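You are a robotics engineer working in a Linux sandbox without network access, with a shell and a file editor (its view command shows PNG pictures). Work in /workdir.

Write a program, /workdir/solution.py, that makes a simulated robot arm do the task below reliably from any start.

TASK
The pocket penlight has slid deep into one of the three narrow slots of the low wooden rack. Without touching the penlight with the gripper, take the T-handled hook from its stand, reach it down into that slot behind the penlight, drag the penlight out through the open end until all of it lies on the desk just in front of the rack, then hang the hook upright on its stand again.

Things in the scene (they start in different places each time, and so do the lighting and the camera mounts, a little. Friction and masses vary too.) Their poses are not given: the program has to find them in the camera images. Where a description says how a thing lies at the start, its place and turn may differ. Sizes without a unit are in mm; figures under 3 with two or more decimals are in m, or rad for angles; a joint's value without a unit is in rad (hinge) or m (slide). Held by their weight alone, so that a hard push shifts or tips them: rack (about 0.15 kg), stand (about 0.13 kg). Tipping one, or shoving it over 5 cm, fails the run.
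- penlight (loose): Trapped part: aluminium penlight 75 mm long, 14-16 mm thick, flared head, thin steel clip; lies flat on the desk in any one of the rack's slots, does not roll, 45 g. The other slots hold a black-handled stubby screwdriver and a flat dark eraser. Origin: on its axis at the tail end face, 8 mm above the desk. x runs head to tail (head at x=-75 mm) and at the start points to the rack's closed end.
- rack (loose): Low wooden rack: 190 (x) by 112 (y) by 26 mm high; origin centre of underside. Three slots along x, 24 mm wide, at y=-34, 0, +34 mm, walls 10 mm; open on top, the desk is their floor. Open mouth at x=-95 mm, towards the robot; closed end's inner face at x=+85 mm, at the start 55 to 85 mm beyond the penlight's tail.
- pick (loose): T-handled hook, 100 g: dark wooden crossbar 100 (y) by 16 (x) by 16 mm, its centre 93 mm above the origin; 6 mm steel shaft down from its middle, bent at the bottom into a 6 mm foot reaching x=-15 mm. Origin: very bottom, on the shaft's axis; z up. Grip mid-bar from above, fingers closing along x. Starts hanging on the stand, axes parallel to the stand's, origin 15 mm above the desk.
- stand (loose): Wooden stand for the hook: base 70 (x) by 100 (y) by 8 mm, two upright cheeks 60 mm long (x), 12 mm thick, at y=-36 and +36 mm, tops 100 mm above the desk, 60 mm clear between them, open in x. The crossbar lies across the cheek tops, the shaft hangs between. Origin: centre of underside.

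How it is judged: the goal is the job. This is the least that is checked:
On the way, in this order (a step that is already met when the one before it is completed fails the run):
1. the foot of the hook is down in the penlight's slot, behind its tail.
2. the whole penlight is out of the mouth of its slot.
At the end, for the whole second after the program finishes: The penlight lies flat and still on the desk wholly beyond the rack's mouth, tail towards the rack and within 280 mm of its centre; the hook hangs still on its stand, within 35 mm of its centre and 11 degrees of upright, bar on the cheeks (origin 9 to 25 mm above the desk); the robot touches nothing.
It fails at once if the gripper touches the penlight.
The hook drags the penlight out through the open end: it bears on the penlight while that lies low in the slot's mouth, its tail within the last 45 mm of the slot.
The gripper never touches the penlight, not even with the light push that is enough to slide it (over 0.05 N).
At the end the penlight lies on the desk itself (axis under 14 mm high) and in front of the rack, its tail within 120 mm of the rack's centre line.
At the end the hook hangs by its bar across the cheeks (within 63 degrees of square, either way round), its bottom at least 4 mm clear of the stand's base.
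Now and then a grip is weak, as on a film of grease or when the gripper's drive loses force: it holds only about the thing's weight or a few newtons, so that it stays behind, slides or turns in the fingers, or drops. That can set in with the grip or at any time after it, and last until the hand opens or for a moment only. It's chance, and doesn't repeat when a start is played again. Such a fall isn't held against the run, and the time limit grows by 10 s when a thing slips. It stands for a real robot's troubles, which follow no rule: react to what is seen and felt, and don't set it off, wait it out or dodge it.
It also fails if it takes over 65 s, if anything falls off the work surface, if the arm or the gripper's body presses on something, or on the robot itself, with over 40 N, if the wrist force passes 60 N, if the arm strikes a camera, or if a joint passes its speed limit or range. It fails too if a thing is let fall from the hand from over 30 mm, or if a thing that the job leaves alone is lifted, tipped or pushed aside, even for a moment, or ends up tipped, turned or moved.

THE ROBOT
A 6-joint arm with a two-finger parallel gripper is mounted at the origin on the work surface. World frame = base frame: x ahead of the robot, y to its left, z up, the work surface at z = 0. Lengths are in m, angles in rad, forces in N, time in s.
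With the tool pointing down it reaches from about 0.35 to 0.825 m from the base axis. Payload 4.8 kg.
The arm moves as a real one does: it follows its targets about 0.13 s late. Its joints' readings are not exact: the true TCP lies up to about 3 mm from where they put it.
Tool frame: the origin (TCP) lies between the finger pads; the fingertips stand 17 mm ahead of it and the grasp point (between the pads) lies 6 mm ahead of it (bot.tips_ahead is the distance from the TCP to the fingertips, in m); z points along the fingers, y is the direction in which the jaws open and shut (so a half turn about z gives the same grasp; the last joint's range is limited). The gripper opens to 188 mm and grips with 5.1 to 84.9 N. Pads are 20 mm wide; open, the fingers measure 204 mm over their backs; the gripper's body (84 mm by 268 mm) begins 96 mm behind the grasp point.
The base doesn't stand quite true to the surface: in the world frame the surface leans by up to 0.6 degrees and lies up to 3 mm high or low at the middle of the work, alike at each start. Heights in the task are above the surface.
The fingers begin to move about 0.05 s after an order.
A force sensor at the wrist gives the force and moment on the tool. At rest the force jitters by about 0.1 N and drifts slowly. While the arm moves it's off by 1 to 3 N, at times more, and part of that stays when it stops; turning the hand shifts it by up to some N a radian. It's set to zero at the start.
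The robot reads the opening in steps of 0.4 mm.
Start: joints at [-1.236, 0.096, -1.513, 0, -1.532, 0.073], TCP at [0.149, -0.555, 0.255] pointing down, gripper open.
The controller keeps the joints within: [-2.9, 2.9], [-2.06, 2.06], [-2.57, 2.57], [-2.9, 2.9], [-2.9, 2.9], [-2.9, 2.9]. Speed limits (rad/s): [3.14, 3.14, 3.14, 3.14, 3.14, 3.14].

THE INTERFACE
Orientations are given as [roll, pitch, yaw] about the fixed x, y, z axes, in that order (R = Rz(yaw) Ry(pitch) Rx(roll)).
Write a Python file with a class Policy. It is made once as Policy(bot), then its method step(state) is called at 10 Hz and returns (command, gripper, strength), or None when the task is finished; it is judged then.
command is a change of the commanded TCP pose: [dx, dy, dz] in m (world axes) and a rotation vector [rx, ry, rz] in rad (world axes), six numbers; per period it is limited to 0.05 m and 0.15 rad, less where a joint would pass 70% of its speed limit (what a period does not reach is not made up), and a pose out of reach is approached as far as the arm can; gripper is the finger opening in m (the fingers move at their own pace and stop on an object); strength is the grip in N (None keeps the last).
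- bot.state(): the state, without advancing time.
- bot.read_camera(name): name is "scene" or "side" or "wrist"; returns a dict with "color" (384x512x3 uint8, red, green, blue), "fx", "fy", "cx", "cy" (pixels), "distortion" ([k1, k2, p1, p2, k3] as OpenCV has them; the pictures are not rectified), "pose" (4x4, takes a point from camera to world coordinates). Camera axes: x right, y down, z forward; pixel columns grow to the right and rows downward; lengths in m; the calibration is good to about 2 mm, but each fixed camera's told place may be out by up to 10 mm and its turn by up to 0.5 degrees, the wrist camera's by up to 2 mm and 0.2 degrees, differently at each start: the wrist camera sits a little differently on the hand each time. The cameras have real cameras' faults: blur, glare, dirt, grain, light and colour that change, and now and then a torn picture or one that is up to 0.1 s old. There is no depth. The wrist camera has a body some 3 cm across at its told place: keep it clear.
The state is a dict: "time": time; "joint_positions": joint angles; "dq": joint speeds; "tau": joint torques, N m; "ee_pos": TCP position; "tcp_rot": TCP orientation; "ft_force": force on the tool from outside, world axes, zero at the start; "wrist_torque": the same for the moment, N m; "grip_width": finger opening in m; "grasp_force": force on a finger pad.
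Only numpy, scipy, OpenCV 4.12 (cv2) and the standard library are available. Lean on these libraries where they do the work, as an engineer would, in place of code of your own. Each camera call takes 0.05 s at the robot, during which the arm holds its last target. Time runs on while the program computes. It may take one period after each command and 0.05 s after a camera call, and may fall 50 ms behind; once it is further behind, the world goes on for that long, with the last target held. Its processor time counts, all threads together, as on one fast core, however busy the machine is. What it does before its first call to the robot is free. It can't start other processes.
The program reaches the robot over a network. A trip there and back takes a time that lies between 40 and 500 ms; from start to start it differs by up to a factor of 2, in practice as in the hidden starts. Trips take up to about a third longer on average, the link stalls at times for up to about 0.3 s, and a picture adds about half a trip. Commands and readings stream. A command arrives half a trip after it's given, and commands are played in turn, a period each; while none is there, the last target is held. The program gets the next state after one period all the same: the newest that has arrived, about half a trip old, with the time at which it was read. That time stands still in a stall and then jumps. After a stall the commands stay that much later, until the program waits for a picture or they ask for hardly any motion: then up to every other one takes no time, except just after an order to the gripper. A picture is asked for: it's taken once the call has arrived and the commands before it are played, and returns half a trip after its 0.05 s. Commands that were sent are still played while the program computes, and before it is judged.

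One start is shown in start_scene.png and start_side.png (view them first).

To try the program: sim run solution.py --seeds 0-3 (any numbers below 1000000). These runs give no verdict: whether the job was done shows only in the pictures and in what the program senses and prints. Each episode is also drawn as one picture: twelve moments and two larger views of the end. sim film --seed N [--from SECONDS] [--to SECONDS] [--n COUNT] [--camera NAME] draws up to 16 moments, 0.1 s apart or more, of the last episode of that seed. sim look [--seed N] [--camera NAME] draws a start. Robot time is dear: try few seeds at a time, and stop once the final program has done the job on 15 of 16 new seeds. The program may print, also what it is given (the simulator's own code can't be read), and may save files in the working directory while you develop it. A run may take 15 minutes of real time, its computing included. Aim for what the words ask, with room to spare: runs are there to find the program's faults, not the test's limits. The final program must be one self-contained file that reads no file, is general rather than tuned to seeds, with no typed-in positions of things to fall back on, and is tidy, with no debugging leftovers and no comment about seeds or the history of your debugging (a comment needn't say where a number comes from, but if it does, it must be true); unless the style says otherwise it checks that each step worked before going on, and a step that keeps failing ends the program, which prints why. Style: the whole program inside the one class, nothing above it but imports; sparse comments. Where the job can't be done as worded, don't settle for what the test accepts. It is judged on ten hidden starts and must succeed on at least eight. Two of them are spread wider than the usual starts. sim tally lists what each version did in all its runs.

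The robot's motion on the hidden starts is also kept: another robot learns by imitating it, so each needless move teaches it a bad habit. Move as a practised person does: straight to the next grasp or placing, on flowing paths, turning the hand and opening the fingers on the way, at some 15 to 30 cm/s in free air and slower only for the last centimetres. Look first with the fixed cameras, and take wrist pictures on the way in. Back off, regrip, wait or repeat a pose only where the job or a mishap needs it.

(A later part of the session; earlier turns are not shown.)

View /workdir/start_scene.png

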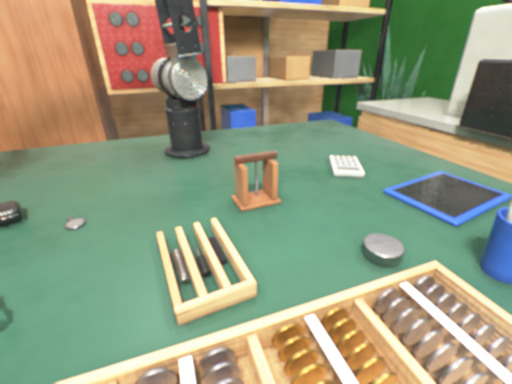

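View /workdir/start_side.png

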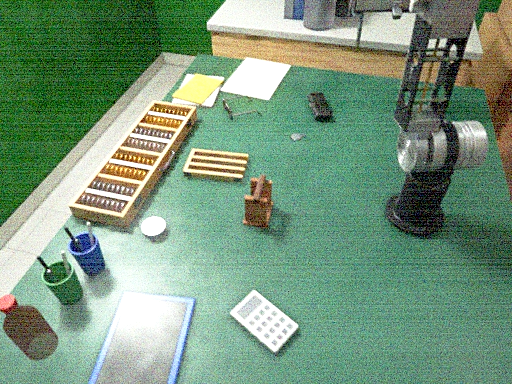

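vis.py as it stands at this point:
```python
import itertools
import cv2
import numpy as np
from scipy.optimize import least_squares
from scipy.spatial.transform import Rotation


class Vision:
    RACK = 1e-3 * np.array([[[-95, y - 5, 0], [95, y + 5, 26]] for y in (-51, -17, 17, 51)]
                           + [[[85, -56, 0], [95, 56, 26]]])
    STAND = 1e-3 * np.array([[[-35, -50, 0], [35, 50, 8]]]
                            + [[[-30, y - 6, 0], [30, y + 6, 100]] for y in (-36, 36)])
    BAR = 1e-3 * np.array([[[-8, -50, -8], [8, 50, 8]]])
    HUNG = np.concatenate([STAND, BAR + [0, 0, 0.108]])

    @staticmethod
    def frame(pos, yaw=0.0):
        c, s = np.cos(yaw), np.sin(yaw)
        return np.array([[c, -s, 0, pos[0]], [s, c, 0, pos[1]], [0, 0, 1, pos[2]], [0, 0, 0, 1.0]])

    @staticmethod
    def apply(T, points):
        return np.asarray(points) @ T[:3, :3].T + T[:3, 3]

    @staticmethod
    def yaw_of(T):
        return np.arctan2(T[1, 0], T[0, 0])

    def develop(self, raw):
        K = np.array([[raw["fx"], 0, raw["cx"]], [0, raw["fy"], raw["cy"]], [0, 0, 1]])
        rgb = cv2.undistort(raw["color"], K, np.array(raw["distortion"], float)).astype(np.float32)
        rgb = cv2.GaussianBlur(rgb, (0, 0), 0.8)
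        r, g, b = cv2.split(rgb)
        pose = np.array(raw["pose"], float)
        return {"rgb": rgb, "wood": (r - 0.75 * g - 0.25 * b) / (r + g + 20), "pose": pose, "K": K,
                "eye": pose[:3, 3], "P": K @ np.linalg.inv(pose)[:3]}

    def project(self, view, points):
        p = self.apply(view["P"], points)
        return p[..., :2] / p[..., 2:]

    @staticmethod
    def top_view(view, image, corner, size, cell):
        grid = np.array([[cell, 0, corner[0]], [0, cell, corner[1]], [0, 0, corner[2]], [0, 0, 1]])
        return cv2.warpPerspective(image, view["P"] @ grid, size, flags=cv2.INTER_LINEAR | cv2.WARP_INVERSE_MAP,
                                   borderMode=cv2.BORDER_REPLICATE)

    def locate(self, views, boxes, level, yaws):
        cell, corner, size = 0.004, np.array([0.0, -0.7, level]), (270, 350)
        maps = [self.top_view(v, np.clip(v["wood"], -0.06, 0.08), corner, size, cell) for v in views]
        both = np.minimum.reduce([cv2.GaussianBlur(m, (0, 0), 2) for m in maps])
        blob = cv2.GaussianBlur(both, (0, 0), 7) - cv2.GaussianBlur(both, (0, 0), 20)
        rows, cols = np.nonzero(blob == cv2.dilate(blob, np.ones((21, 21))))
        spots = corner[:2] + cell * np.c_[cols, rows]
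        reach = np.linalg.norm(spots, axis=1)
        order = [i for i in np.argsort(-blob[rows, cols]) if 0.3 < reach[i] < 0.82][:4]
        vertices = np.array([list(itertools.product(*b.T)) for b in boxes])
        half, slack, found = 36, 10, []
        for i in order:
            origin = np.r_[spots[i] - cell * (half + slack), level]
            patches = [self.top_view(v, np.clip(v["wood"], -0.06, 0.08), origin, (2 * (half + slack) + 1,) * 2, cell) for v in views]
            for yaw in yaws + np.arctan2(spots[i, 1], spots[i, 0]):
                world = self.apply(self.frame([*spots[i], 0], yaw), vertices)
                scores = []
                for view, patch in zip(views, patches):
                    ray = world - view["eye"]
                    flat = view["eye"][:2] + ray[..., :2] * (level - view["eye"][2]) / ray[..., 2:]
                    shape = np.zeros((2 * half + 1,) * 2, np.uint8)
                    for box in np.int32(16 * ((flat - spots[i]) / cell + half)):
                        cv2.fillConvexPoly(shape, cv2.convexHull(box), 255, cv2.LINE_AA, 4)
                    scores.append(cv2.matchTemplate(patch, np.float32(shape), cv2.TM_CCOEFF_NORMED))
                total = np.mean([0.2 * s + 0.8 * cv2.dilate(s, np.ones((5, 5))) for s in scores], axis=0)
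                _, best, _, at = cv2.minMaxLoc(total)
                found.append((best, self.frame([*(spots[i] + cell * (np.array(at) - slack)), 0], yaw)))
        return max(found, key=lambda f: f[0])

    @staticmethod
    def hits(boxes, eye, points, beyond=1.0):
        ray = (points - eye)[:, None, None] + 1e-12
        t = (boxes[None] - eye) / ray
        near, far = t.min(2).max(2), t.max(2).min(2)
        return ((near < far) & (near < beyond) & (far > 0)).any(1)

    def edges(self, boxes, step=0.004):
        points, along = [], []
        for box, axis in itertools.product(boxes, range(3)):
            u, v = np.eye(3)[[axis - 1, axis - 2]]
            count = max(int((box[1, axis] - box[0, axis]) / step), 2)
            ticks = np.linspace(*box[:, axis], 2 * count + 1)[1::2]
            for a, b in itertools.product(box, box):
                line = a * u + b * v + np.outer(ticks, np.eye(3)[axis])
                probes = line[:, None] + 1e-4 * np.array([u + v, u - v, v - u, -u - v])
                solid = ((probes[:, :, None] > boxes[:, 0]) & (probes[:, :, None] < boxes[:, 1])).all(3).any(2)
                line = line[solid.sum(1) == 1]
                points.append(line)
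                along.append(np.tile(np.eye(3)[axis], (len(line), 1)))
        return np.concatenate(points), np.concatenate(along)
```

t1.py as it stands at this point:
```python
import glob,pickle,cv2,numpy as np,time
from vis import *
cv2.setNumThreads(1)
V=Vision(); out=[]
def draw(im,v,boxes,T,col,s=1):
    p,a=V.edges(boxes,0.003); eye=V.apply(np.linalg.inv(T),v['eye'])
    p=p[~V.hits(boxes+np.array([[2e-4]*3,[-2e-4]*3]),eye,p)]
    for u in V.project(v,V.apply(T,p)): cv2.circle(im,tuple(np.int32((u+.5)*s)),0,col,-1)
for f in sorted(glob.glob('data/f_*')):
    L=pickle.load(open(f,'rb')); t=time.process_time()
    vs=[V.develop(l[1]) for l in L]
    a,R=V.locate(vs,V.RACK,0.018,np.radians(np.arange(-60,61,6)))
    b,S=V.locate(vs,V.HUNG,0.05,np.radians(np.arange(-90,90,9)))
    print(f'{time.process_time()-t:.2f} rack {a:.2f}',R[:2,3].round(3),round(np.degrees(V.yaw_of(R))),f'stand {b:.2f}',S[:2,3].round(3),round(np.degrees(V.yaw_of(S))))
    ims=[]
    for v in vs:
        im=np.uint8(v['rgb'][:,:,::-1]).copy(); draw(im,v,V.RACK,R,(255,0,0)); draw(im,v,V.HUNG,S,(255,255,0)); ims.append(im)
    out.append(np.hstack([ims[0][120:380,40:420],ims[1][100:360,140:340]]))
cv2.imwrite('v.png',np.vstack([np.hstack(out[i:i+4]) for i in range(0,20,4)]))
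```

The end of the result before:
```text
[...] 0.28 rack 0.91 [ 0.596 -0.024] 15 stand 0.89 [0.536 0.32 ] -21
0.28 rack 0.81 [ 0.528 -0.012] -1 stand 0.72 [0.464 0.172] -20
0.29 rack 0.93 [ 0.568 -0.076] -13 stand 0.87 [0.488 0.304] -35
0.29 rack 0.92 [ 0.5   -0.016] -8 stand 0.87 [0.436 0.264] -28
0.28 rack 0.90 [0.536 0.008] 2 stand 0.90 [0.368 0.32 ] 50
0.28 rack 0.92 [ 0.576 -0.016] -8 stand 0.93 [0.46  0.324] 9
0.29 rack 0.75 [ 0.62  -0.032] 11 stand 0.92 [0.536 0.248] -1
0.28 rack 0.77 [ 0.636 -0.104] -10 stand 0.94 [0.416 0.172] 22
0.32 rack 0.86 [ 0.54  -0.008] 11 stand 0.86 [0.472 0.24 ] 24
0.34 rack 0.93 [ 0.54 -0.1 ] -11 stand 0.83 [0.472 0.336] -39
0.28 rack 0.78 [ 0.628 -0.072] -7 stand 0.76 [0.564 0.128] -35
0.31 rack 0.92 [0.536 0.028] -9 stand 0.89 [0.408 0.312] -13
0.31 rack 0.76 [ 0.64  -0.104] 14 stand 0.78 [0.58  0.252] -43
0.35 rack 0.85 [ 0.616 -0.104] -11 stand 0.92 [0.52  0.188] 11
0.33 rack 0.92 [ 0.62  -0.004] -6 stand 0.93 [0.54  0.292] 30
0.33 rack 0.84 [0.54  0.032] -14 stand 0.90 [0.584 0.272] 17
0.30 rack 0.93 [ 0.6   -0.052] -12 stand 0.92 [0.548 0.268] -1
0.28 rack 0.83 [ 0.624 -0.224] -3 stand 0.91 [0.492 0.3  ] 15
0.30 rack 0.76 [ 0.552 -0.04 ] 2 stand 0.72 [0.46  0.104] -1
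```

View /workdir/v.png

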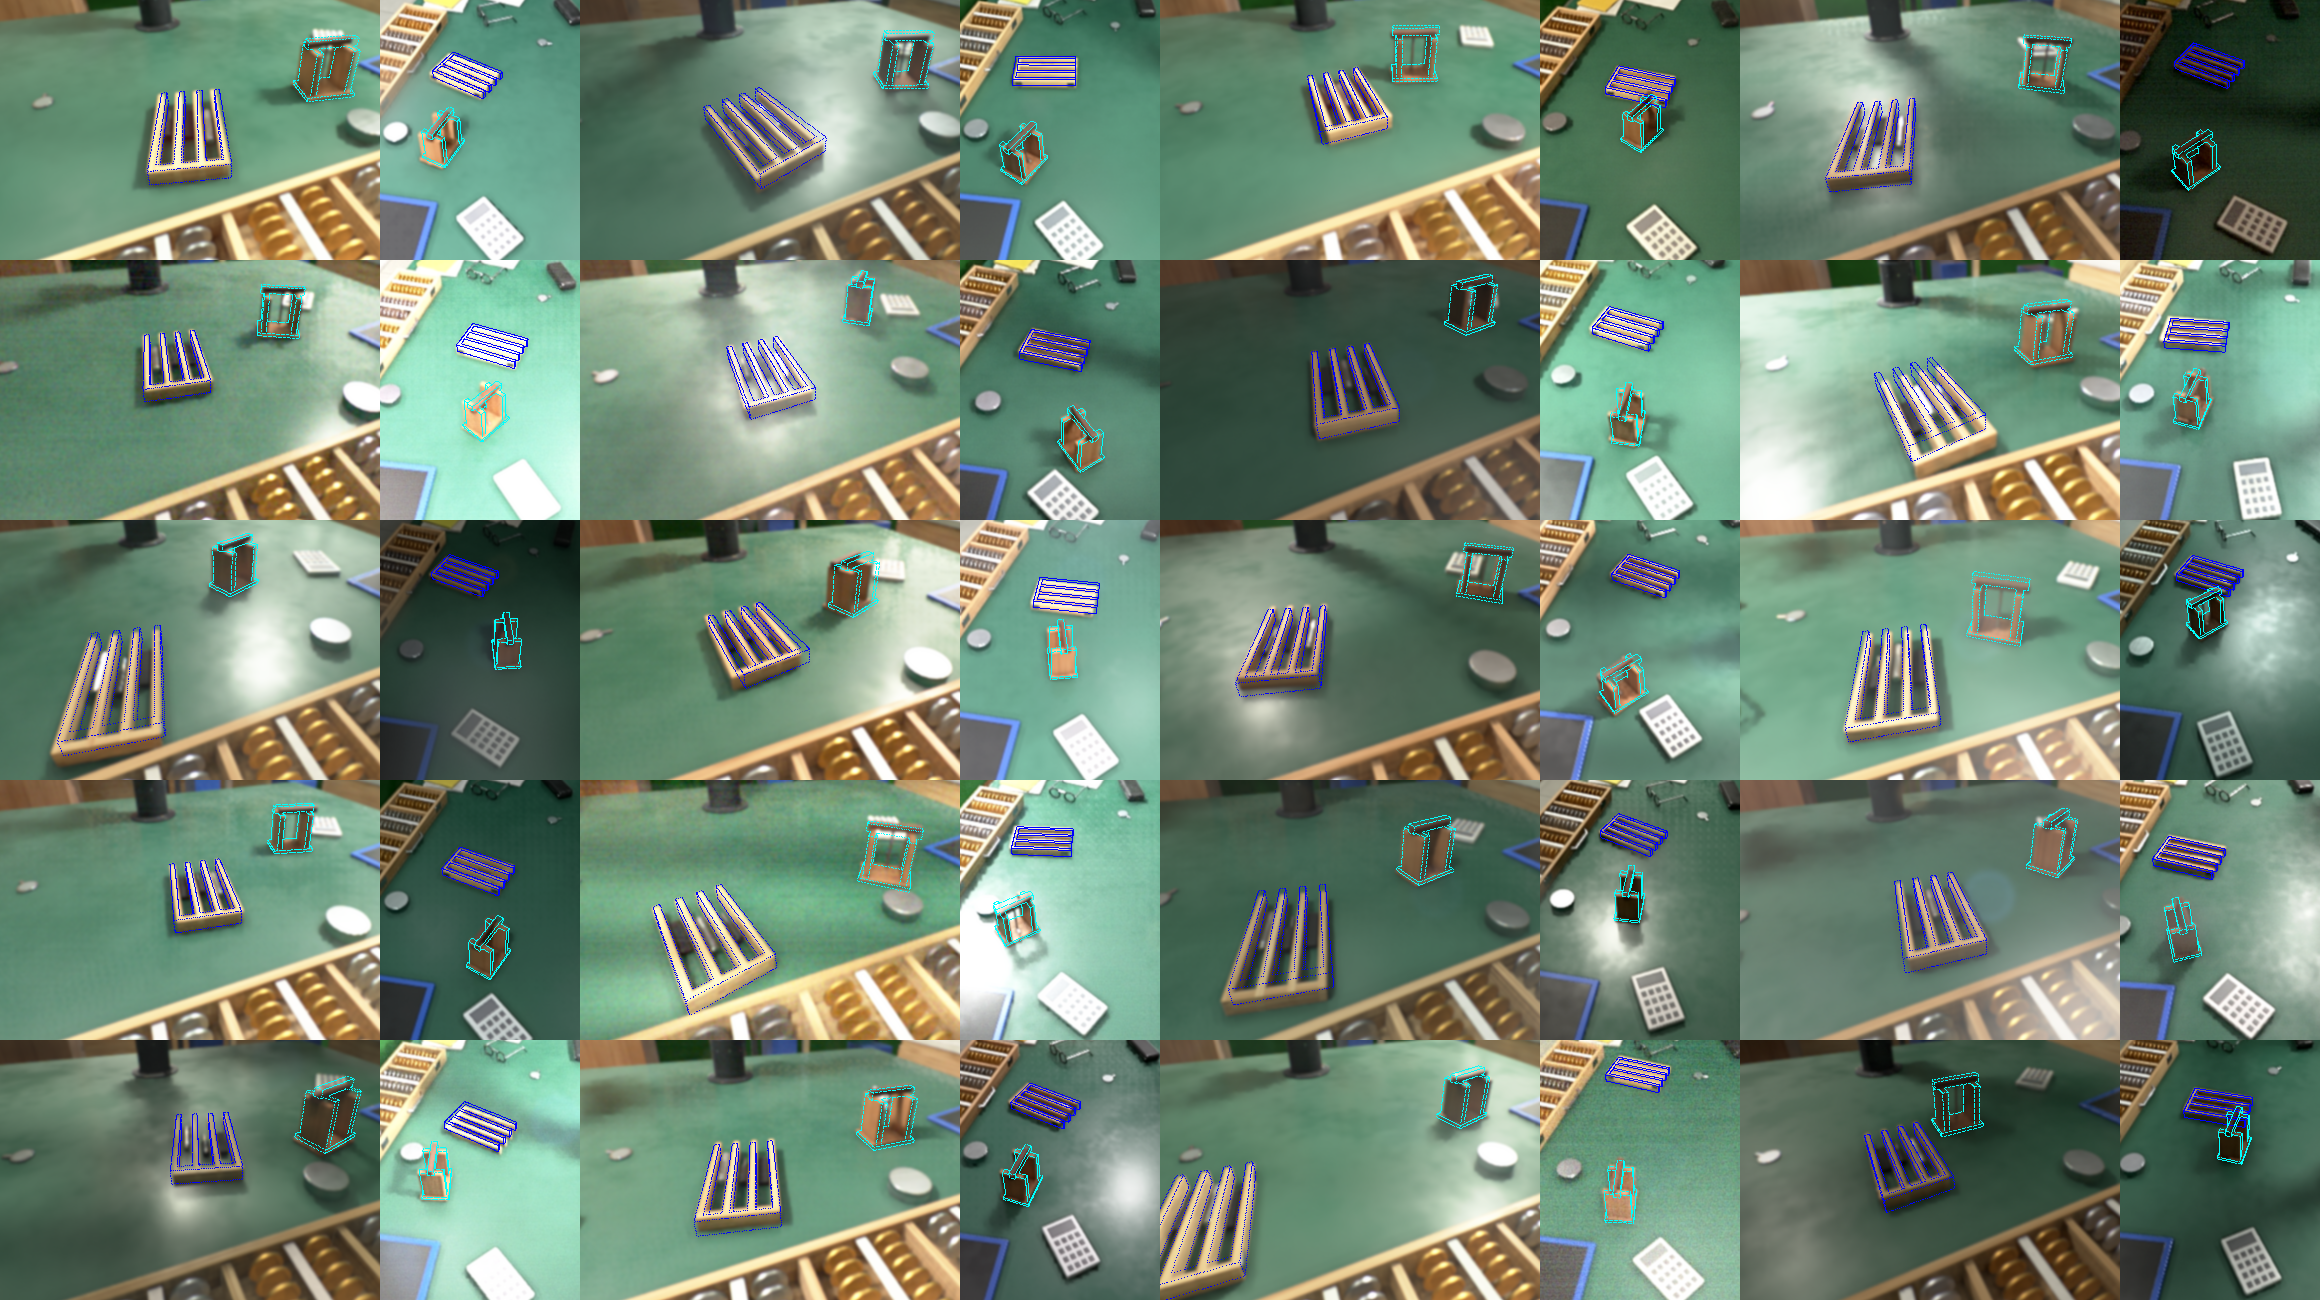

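```bash
cd /workdir; python3 - <<'E'
s=open('vis.py').read()
a=s.index('    def locate'); b=s.index('    @staticmethod\n    def hits')
s=s[:a]+'''    def match_outline(self, views, boxes, level, spot, yaws, cell, slack):
        vertices = np.array([list(itertools.product(*b.T)) for b in boxes])
        half, slack = int(0.14 / cell), int(slack / cell)
        corner, size = np.r_[spot - cell * (half + slack), level], (2 * (half + slack) + 1,) * 2
        patches = [np.clip(self.top_view(v, v["wood"], corner, size, cell), -0.06, 0.08) for v in views]
        play = np.ones((2 * int(0.008 / cell) + 1,) * 2)
        found = []
        for yaw in yaws:
            world, total = self.apply(self.frame([*spot, 0], yaw), vertices), 0
            for view, patch in zip(views, patches):
                ray = world - view["eye"]
                flat = view["eye"][:2] + ray[..., :2] * (level - view["eye"][2]) / ray[..., 2:]
                shape = np.zeros((2 * half + 1,) * 2, np.uint8)
                for box in np.int32(16 * ((flat - spot) / cell + half)):
                    cv2.fillConvexPoly(shape, cv2.convexHull(box), 255, cv2.LINE_8, 4)
                score = cv2.matchTemplate(patch, np.float32(shape), cv2.TM_CCOEFF_NORMED)
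                total = total + (0.3 * score + 0.7 * cv2.dilate(score, play)) / len(views)
            _, best, _, at = cv2.minMaxLoc(total)
            found.append((best, spot + cell * (np.array(at) - slack), yaw))
        return max(found, key=lambda f: f[0])

    def locate(self, views, boxes, level, turn):
        cell, tile, corner = 0.006, 20, np.array([0.12, -0.6, level])
        maps = [cv2.blur(self.top_view(v, v["wood"], corner, (120, 200), cell), (5, 5)) for v in views]
        wood = np.minimum(np.minimum(*maps), 0.08)
        rough = []
        for row, col in itertools.product(range(0, 200, tile), range(0, 120, tile)):
            spot = corner[:2] + cell * (np.array([col, row]) + tile / 2)
            if 0.26 < np.hypot(*spot) < 0.8:
                rough.append((np.percentile(wood[row:row + tile, col:col + tile], 93), spot))
        rough = [self.match_outline(views, boxes, level, spot, np.arctan2(spot[1], spot[0]) + np.arange(-turn, turn + 0.01, 0.3), cell, 0.07)
                 for _, spot in sorted(rough, key=lambda r: -r[0])[:14]]
        score, spot, yaw = max((self.match_outline(views, boxes, level, spot, yaw + 0.07 * np.arange(-3, 4), 0.003, 0.03)
                                for _, spot, yaw in sorted(rough, key=lambda r: -r[0])[:3]), key=lambda f: f[0])
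        return score, self.frame([*spot, 0], yaw)

'''+s[b:]
s+='''
    @staticmethod
    def sample(image, pixels):
        return cv2.remap(image, np.float32(pixels), None, cv2.INTER_LINEAR, borderMode=cv2.BORDER_REPLICATE)

    def in_sight(self, view, points, screens):
        pixels = self.project(view, points)
        seen = ((pixels > 4) & (pixels < np.array(view["wood"].shape[::-1]) - 5)).all(1)
        for boxes, T in screens:
            back = np.linalg.inv(T)
            seen &= ~self.hits(boxes, self.apply(back, view["eye"]), self.apply(back, points))
        return seen

    @staticmethod
    def nudge(T, delta):
        step = np.eye(4)
        step[:3, :3], step[:3, 3] = Rotation.from_rotvec(delta[3:]).as_matrix(), delta[:3]
        return T @ step

    def edge_profiles(self, view, boxes, T, screens, reach):
        """Edge evidence across each visible model edge, and the edges' shift in pixels per change of pose."""
        points, along = self.edges(boxes)
        seen = self.in_sight(view, self.apply(T, points), [(boxes + [[2e-4], [-2e-4]], T), *screens])
        points, along = points[seen], along[seen]
        if len(points) < 12:
            return None
        eye = self.apply(np.linalg.inv(T), view["eye"])
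        across = np.cross(along, points - eye)
        across *= 5e-4 / np.linalg.norm(across, axis=1, keepdims=True)
        outline = 1.0 * self.hits(boxes, eye, points + across, 9) - self.hits(boxes, eye, points - across, 9)
        pixels = self.project(view, self.apply(T, points))
        tangent = self.project(view, self.apply(T, points + 5e-4 * along)) - pixels
        tangent /= np.linalg.norm(tangent, axis=1, keepdims=True)
        normal = tangent[:, ::-1] * [1, -1]
        normal *= np.sign(((self.project(view, self.apply(T, points + across)) - pixels) * normal).sum(1))[:, None]
        shift = np.transpose([((self.project(view, self.apply(self.nudge(T, d), points)) - pixels) * normal).sum(1)
                              for d in 1e-4 * np.eye(6)]) / 1e-4
        line = pixels[:, None] + np.arange(-reach - 1, reach + 2)[:, None] * normal[:, None]
        rgb, wood = (sum(self.sample(view[k], line + t * tangent[:, None]) for t in (-1.5, 0, 1.5)) / 3 for k in ("rgb", "wood"))
        rgb = np.sqrt(rgb + 10)
        contrast = np.linalg.norm(rgb[:, 2:] - rgb[:, :-2], axis=2)
        hue = (wood[:, 2:] - wood[:, :-2]) * outline[:, None]
        evidence = contrast / (contrast + 1.5) + 0.7 * hue / (abs(hue) + 0.05)
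        return evidence, shift

    def fit(self, view, boxes, T, spread, screens=(), search=None):
        """Refine a pose against picture edges. spread: its uncertainty per axis; search: half-widths tried first."""
        spread = np.array(spread, float)
        free, moved = spread > 0, np.zeros(6)
        if search is not None:
            for scale in (1.0, 0.3):
                found = self.edge_profiles(view, boxes, T, screens, 40)
                if found is None:
                    return 0.0, T
                evidence, shift = found
                evidence = cv2.GaussianBlur(evidence, (7, 1), 1.5 * scale + 0.3)
                grid = np.array(list(itertools.product(*[np.linspace(-w, w, 15) * scale if w else [0] for w in search])))
                index = np.clip(np.float32(grid) @ np.float32(shift.T) + 40.5, 0, 80).astype(np.int32)
                T = self.nudge(T, grid[evidence.ravel()[index + 81 * np.arange(len(shift))].mean(1).argmax()])
        for reach in (4, 3, 3):
            found = self.edge_profiles(view, boxes, T, screens, reach + 1)
            if found is None:
                return 0.0, T
            evidence, shift = found
            rows, peak = np.arange(len(shift)), evidence[:, 1:-1].argmax(1) + 1
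            left, mid, right = (evidence[rows, peak + k] for k in (-1, 0, 1))
            weight = np.sqrt(np.clip(mid, 0, 1) * (mid >= np.maximum(left, right)))
            offset = peak - reach - 1 + np.clip(0.5 * (right - left) / (2 * mid - left - right + 1e-6), -0.5, 0.5)
            A = np.vstack([weight[:, None] * (shift * spread)[:, free], np.tile(0.3 * np.eye(free.sum()), (20, 1))])
            b = np.r_[weight * offset, np.tile(-0.3 * moved[free] / spread[free], 20)]
            delta = np.zeros(6)
            delta[free] = spread[free] * least_squares(lambda x: A @ x - b, np.zeros(free.sum()), lambda x: A.copy(),
                                                       loss="soft_l1", f_scale=0.5, xtol=1e-3, ftol=1e-4).x
            T, moved = self.nudge(T, delta), moved + delta
        return float(np.mean((abs(offset - shift @ delta) < 1.3) & (weight > 0.5))), T
'''
open('vis.py','w').write(s)
t=open('t1.py').read().replace("np.radians(np.arange(-60,61,6))","0.9").replace("np.radians(np.arange(-90,90,9))","1.5")
open('t1.py','w').write(t)
E
python3 t1.py; cat > t2.py <<'E'
import glob,pickle,cv2,numpy as np,time
from vis import *
cv2.setNumThreads(1)
V=Vision()
def draw(im,v,boxes,T,col,s=1):
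    p,a=V.edges(boxes,0.003); eye=V.apply(np.linalg.inv(T),v['eye'])
    p=p[~V.hits(boxes+np.array([[2e-4]*3,[-2e-4]*3]),eye,p)]
    for u in V.project(v,V.apply(T,p)): cv2.circle(im,tuple(np.int32((u+.5)*s)),1,col,-1)
L=pickle.load(open(glob.glob('data/p_*')[0],'rb'))
vs=[V.develop(l[1]) for l in L[:2]]
a,R=V.locate(vs,V.RACK,0.018,.9);b,S=V.locate(vs,V.HUNG,0.05,1.5)
w=V.develop(L[5][1]); im=cv2.resize(np.uint8(w['rgb'][:,:,::-1]),None,fx=3,fy=3,interpolation=cv2.INTER_CUBIC)
for B,T in((V.RACK,R),(V.HUNG,S)):
    t=time.process_time()
    q,T2=V.fit(w,B,T,[.01,.01,.003,0,0,.1],search=[.02,.02,0,0,0,.14])
    print(time.process_time()-t,q,T[:3,3],T2[:3,3],V.yaw_of(T),V.yaw_of(T2)); draw(im,w,B,T2,(255,0,0),3)
cv2.imwrite('v2.png',im)
st=L[5][2]; H=V.frame(st['ee_pos']); H[:3,:3]=Rotation.from_euler('xyz',st['tcp_rot']).as_matrix(); print(np.linalg.inv(H)@w['pose'])
E
python3 t2.py
```

View /workdir/v2.png

```text
0.44 rack 0.81 [ 0.615 -0.015] -11 stand 0.89 [0.573 0.279] -1
0.37 rack 0.90 [ 0.597 -0.027] 12 stand 0.89 [0.534 0.321] -14
0.43 rack 0.80 [ 0.528 -0.009] 2 stand 0.79 [0.468 0.168] -19
0.39 rack 0.90 [ 0.567 -0.075] -10 stand 0.87 [0.486 0.306] -32
0.42 rack 0.92 [ 0.498 -0.015] -6 stand 0.88 [0.441 0.261] -21
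0.45 rack 0.89 [0.537 0.006] -2 stand 0.90 [0.369 0.321] 45
0.38 rack 0.90 [ 0.579 -0.018] -9 stand 0.93 [0.459 0.327] 5
0.34 rack 0.78 [ 0.63 -0.03] 7 stand 0.89 [0.537 0.246] -3
0.39 rack 0.77 [ 0.636 -0.105] -9 stand 0.94 [0.417 0.171] 27
0.40 rack 0.82 [ 0.543 -0.012] 10 stand 0.87 [0.468 0.237] 27
0.41 rack 0.92 [ 0.54  -0.102] -14 stand 0.82 [0.471 0.336] -32
0.40 rack 0.81 [ 0.633 -0.072] -9 stand 0.76 [0.561 0.129] -32
0.41 rack 0.92 [0.537 0.03 ] -7 stand 0.91 [0.411 0.312] -16
0.41 rack 0.79 [ 0.639 -0.105] 15 stand 0.82 [0.576 0.255] -36
0.36 rack 0.88 [ 0.621 -0.105] -13 stand 0.92 [0.516 0.189] 14
0.36 rack 0.89 [ 0.621 -0.003] -5 stand 0.93 [0.543 0.291] 33
0.43 rack 0.83 [0.54  0.033] -11 stand 0.91 [0.585 0.27 ] 16
0.42 rack 0.90 [ 0.603 -0.051] -13 stand 0.92 [0.546 0.267] 0
0.43 rack 0.83 [ 0.624 -0.225] -3 stand 0.92 [0.495 0.297] 12
0.42 rack 0.78 [ 0.549 -0.042] 2 stand 0.75 [0.459 0.105] 0
0.7202091780000002 0.49849397590361444 [ 0.57  -0.156  0.   ] [ 5.76630563e-01 -1.52154438e-01  1.48118196e-04] -0.2517505543966424 -0.2332052343803504
0.2718858850000001 0.6440217391304348 [0.528 0.249 0.   ] [ 0.52951124  0.24833908 -0.00761703] -0.2782494456033576 -0.25291888388159245
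[[-2.05964202e-04 -9.70733893e-01 -2.40157586e-01  7.54084018e-02]
 [ 9.99999831e-01 -6.91580162e-05 -5.78079329e-04 -1.19198957e-02]
 [ 5.44552376e-04 -2.40157665e-01  9.70733743e-01 -1.85564680e-01]
 [ 0.00000000e+00  0.00000000e+00  0.00000000e+00  1.00000000e+00]]
```

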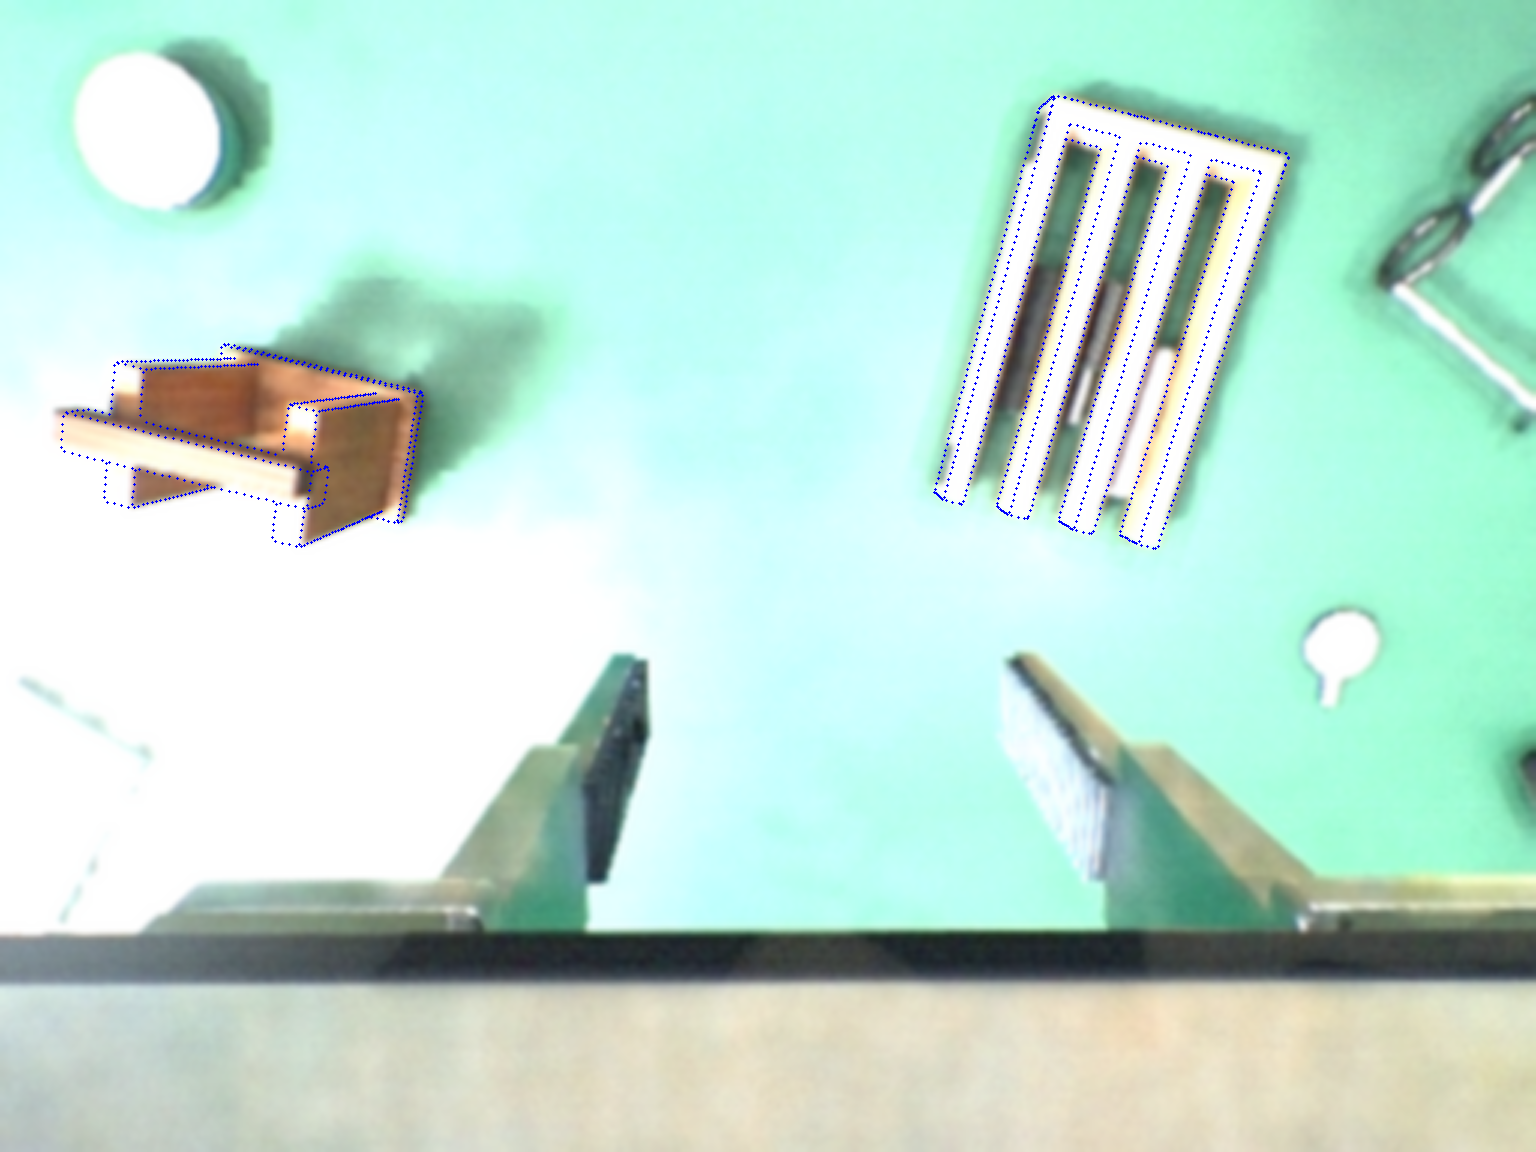

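```bash
cd /workdir; python3 - <<'E'
s=open('vis.py').read()
a=s.index('    @staticmethod\n    def hits'); b=s.index('    def edges')
s=s[:a]+'''    @staticmethod
    def hits(boxes, eye, points, beyond=1.0):
        inverse = 1 / ((points - eye).T[:, None] + 1e-12)
        lo, hi = ((boxes[:, k] - eye).T[..., None] * inverse for k in (0, 1))
        near, far = np.minimum(lo, hi).max(0), np.maximum(lo, hi).min(0)
        return ((near < far) & (near < beyond) & (far > 0)).any(0)

'''+s[b:]
s=s.replace('''        points, along = self.edges(boxes)
        seen''','''        points, along = self.wireframes[id(boxes)]
        seen''')
s=s.replace('''    @staticmethod
    def frame''','''    def setup(self):
        cv2.setNumThreads(1)
        self.wireframes = {id(b): self.edges(b, step) for b, step in
                           ((self.RACK, 0.006), (self.STAND, 0.004), (self.BAR, 0.002), (self.HUNG, 0.004))}

    @staticmethod
    def frame''',1)
s=s.replace('''                index = np.clip(np.float32(grid) @ np.float32(shift.T) + 40.5, 0, 80).astype(np.int32)
                T = self.nudge(T, grid[evidence.ravel()[index + 81 * np.arange(len(shift))].mean(1).argmax()])
''','''                cols = cv2.gemm(np.float32(grid), np.float32(shift.T), 1, None, 0) + 40
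                rows = np.broadcast_to(np.arange(len(shift), dtype=np.float32), cols.shape).copy()
                T = self.nudge(T, grid[cv2.remap(np.float32(evidence), cols, rows, cv2.INTER_NEAREST).mean(1).argmax()])
''')
s=s.replace('''np.tile(0.3 * np.eye(free.sum()), (20, 1))])''','''1.3 * np.eye(free.sum())])''').replace("np.tile(-0.3 * moved[free] / spread[free], 20)]","-1.3 * moved[free] / spread[free]]")
a=s.index('            delta[free] = spread[free] * least'); b=s.index('            T, moved = self')
s=s[:a]+'''            trust = np.ones(len(b))
            for _ in range(6):
                x = np.linalg.solve((A.T * trust) @ A, (A.T * trust) @ b)
                trust[rows] = 1 / (1 + ((A @ x - b)[rows] / 0.7) ** 2)
            delta[free] = spread[free] * x
'''+s[b:]
s=s.replace("from scipy.optimize import least_squares\n","")
open('vis.py','w').write(s)
for f in ('t1.py','t2.py'):
    t=open(f).read().replace("V=Vision()","V=Vision(); V.setup()"); open(f,'w').write(t)
E
python3 t2.py | head -2
cat > seq0.py <<'E'

import pickle,time
class Policy(Vision):
    def __init__(self, bot):
        self.setup(); self.bot=bot; self.script=self.job(); self.log=[]; self.pics=[]
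        self.name='data/r_%d.pkl'%(time.time_ns()//1000); print(self.name)
    def step(self, state):
        self.state=state
        c=next(self.script,None)
        self.log.append((state,self.pos.copy(),self.rot.as_matrix(),getattr(self,'tag','')))
        if c is None: pickle.dump((self.log,self.pics),open(self.name,'wb'))
        return c
    def look(self,n,tag=''):
        r=self.bot.read_camera(n); self.pics.append((n,r,self.bot.state(),tag,self.pos.copy())); return self.develop(r)
    def down(self,yaw): return Rotation.from_euler('xyz',[np.pi,0,yaw-np.pi/2])
    def send(self,move=np.zeros(3),turn=np.zeros(3)):
        self.pos=self.pos+move; self.rot=Rotation.from_rotvec(turn)*self.rot; self.vel=move/0.1
        return np.r_[move,turn],self.opening,40.
    def hold(self,n):
        for _ in range(n): yield self.send()
    def go(self,target,rot=None,speed=.28,within=0,exit=0,acc=.8):
        while True:
            gap=target-self.pos; d=np.linalg.norm(gap)
            turn=np.zeros(3) if rot is None else (rot*self.rot.inv()).as_rotvec()
            if d<=max(within,1e-5): return
            v=min(speed,np.sqrt(exit**2+2*.6*acc*max(d-within,0)+(.03*acc)**2)-.03*acc*(exit==0),d/.1)
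            dv=gap/d*v-self.vel; dv*=min(1,acc*.1/(np.linalg.norm(dv)+1e-9))
            move=(self.vel+dv)*.1
            turn=turn*min(1,np.linalg.norm(move)/max(d-within,1e-6)); turn*=min(1,.13/(np.linalg.norm(turn)+1e-9))
            yield self.send(move,turn)
    def job(self):
        st=self.state; self.pos=np.array(st['ee_pos']); self.rot=Rotation.from_euler('xyz',st['tcp_rot']); self.vel=np.zeros(3); self.opening=.06
        vs=[self.look('scene'),self.look('side')]
        a,R=self.locate(vs,self.RACK,.018,.9); b,S=self.locate(vs,self.HUNG,.05,1.5)
        up=np.array([0,0,1.])
        self.tag='approach'
        yield from self.go(S[:3,3]+.17*up,self.down(self.yaw_of(S)))
        w=self.look('wrist','stand0')
        yield from self.hold(3)
        w=self.look('wrist','stand')
        q,S=self.fit(w,self.HUNG,S,[.01,.01,.003,0,0,.1],search=[.02,.02,0,0,0,.2])
        B=S@self.frame([0,0,.108])
        q1,S=self.fit(w,self.STAND,S,[.01,.01,.003,0,0,.1],[(self.BAR,B)])
        q2,B=self.fit(w,self.BAR,S@self.frame([0,0,.108]),[.01,.01,0,0,0,.1],search=[.01,.01,0,0,0,0])
        print('stand',q,q1,q2,S[:3,3],B[:3,3],self.yaw_of(S),self.yaw_of(B))
        self.tag='descend'
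        yield from self.go(B[:3,3]+.02*up,self.down(self.yaw_of(B)),.15,.008,.08)
        yield from self.go(B[:3,3],None,.1)
        self.opening=0.; self.tag='close'
        yield from self.hold(8)
        self.look('wrist','grip')
        home=self.pos.copy(); hr=self.rot; self.tag='lift'
        yield from self.go(home+.12*up,None,.2,.03,.2)
        self.tag='carry'
        P=self.apply(R,[.055,.06,.093+.07])
        yield from self.go(P,self.down(self.yaw_of(R)),.28,.03,.12)
        w=self.look('wrist','rack0')
        yield from self.go(P)
        yield from self.hold(3)
        w=self.look('wrist','rack1')
        q,R=self.fit(w,self.RACK,R,[.01,.01,.003,0,0,.1],search=[.02,.02,0,0,0,.14])
        sc=[]
        for y in (-.034,0,.034):
            g=np.stack(np.meshgrid(np.arange(-.06,0,.002),y+np.arange(-.004,.005,.002),[.012]),-1)[:,:,0]
            sc.append(np.median(self.sample(w['rgb'],self.project(w,self.apply(R,g)))[...,0]))
        y=(np.argmax(sc)-1)*.034; print('rack',q,R[:3,3],sc)
        yield from self.go(self.apply(R,[.06,y,.093+.045]),self.down(self.yaw_of(R)),.15)
        yield from self.hold(3)
        w=self.look('wrist','rack2'); self.look('scene','rack2')
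        q,R=self.fit(w,self.RACK,R,[.01,.01,.003,0,0,.1]); print('rack',q,R[:3,3])
        self.tag='insert'
        yield from self.go(self.apply(R,[.06,y,.093+.007]),None,.08)
        yield from self.hold(3)
        self.tag='touch'; f0=self.state['ft_force'][2]
        for k in range(30):
            yield self.send(-.0005*up)
            if self.state['ft_force'][2]-f0>3: break
        print('touch',self.state['ee_pos'][2]-.093)
        z=self.state['ee_pos'][2]
        yield from self.hold(3)
        yield from self.go(self.pos+.006*up)
        self.look('wrist','in'); self.look('scene','in')
        self.tag='drag'
        P=self.apply(R,[-.105,y,0]); P[2]=self.pos[2]
        yield from self.go(P,None,.1)
        yield from self.hold(2)
        self.look('wrist','out'); self.look('scene','out')
        self.tag='back'
        yield from self.go(self.pos+.09*up,None,.2,.04,.2)
        yield from self.go(home+.12*up,hr,.28,.02,.15)
        yield from self.go(home+.001*up,hr,.15)
        yield from self.hold(2)
        self.opening=.05; self.tag='open'
        yield from self.hold(5)
        yield from self.go(home+.06*up,hr,.15)
        self.look('wrist','end')
E
cat vis.py seq0.py > dev.py; sim run dev.py --seeds 0-3
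```

```text
0.09268810900000002 0.5011494252873563 [ 0.57  -0.156  0.   ] [ 0.57675076 -0.15165833  0.00080496] -0.2517505543966424 -0.2343069137517282
0.05421228300000003 0.6358695652173914 [0.528 0.249 0.   ] [ 0.52986684  0.24729977 -0.00565425] -0.2782494456033576 -0.2512206744962531
seed 0: ran (21.62 s, 0.34 s of it while the program computed)
  peaks (forces smoothed over 0.04 s; joint_speed as a share of its limit): {'wrist_N': 18.06, 'joint_speed': 0.29}
  printed:
    data/r_1799215127730613.pkl
    stand 0.6190476190476191 0.7219730941704036 0.5945945945945946 [ 0.53391828  0.24515162 -0.00264998] [0.53693166 0.25034901 0.10535002] -0.24076386662259683 -0.23804729149252307
    rack 0.5878220140515222 [ 0.58097217 -0.15263042  0.00085556] [np.float32(254.54166), np.float32(113.06898), np.float32(96.59148)]
    rack 0.5665137614678899 [ 0.58144774 -0.15162247 -0.0018128 ]
    touch 0.005643646335041122
seed 1: ran (23.34 s, 0.28 s of it while the program computed)
  peaks (forces smoothed over 0.04 s; joint_speed as a share of its limit): {'wrist_N': 8.07, 'joint_speed': 0.29}
  printed:
    data/r_1799215127590690.pkl
    stand 0.6088328075709779 0.7657657657657657 0.5829145728643216 [ 0.53554609  0.3230195  -0.00439812] [0.52923837 0.31737749 0.10360188] -0.2560261885229861 -0.24974383371514192
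    rack 0.5831381733021077 [ 5.92523598e-01 -2.03582310e-02  4.08310528e-04] [np.float32(60.77974), np.float32(48.601334), np.float32(184.49142)]
    rack 0.7785547785547785 [ 5.92499189e-01 -2.03264218e-02 -1.98173994e-04]
    touch -0.0021483974315964077
seed 2: ran (21.97 s, 0.23 s of it while the program computed)
  peaks (forces smoothed over 0.04 s; joint_speed as a share of its limit): {'wrist_N': 7.53, 'joint_speed': 0.26}
  printed:
    data/r_1799215127752526.pkl
    stand 0.6619318181818182 0.8549618320610687 0.4472361809045226 [ 0.56509221  0.27524066 -0.00518659] [0.55919832 0.27037627 0.10281341] -0.10004130333860521 -0.10991241309245356
    rack 0.5846867749419954 [ 6.05076463e-01 -1.91078528e-02 -9.48692256e-05] [np.float32(72.96936), np.float32(41.632195), np.float32(200.48834)]
    rack 0.8764568764568764 [ 0.60503946 -0.01896647 -0.00122074]
    touch -0.0017207941256543319
seed 3: ran (21.02 s, 0.3 s of it while the program computed)
  peaks (forces smoothed over 0.04 s; joint_speed as a share of its limit): {'wrist_N': 8.13, 'joint_speed': 0.31}
  printed:
    data/r_1799215127794150.pkl
    stand 0.7578616352201258 0.8660714285714286 0.628140703517588 [ 0.46242993  0.17057966 -0.0025966 ] [0.45300956 0.16508638 0.1054034 ] -0.2678162634021243 -0.24601985276416835
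    rack 0.6433915211970075 [ 0.52277172 -0.00663541  0.00119851] [np.float32(29.138596), np.float32(160.41438), np.float32(23.782825)]
    rack 0.75 [ 5.22606027e-01 -6.34760131e-03  1.98256694e-04]
    touch 0.00011464290785288822
seed 0 drawn, picture: /workdir/pics/film_25_0.png
seed 1 drawn, picture: /workdir/pics/film_25_1.png
seed 2 drawn, picture: /workdir/pics/film_25_2.png
seed 3 drawn, picture: /workdir/pics/film_25_3.png
4 run
```

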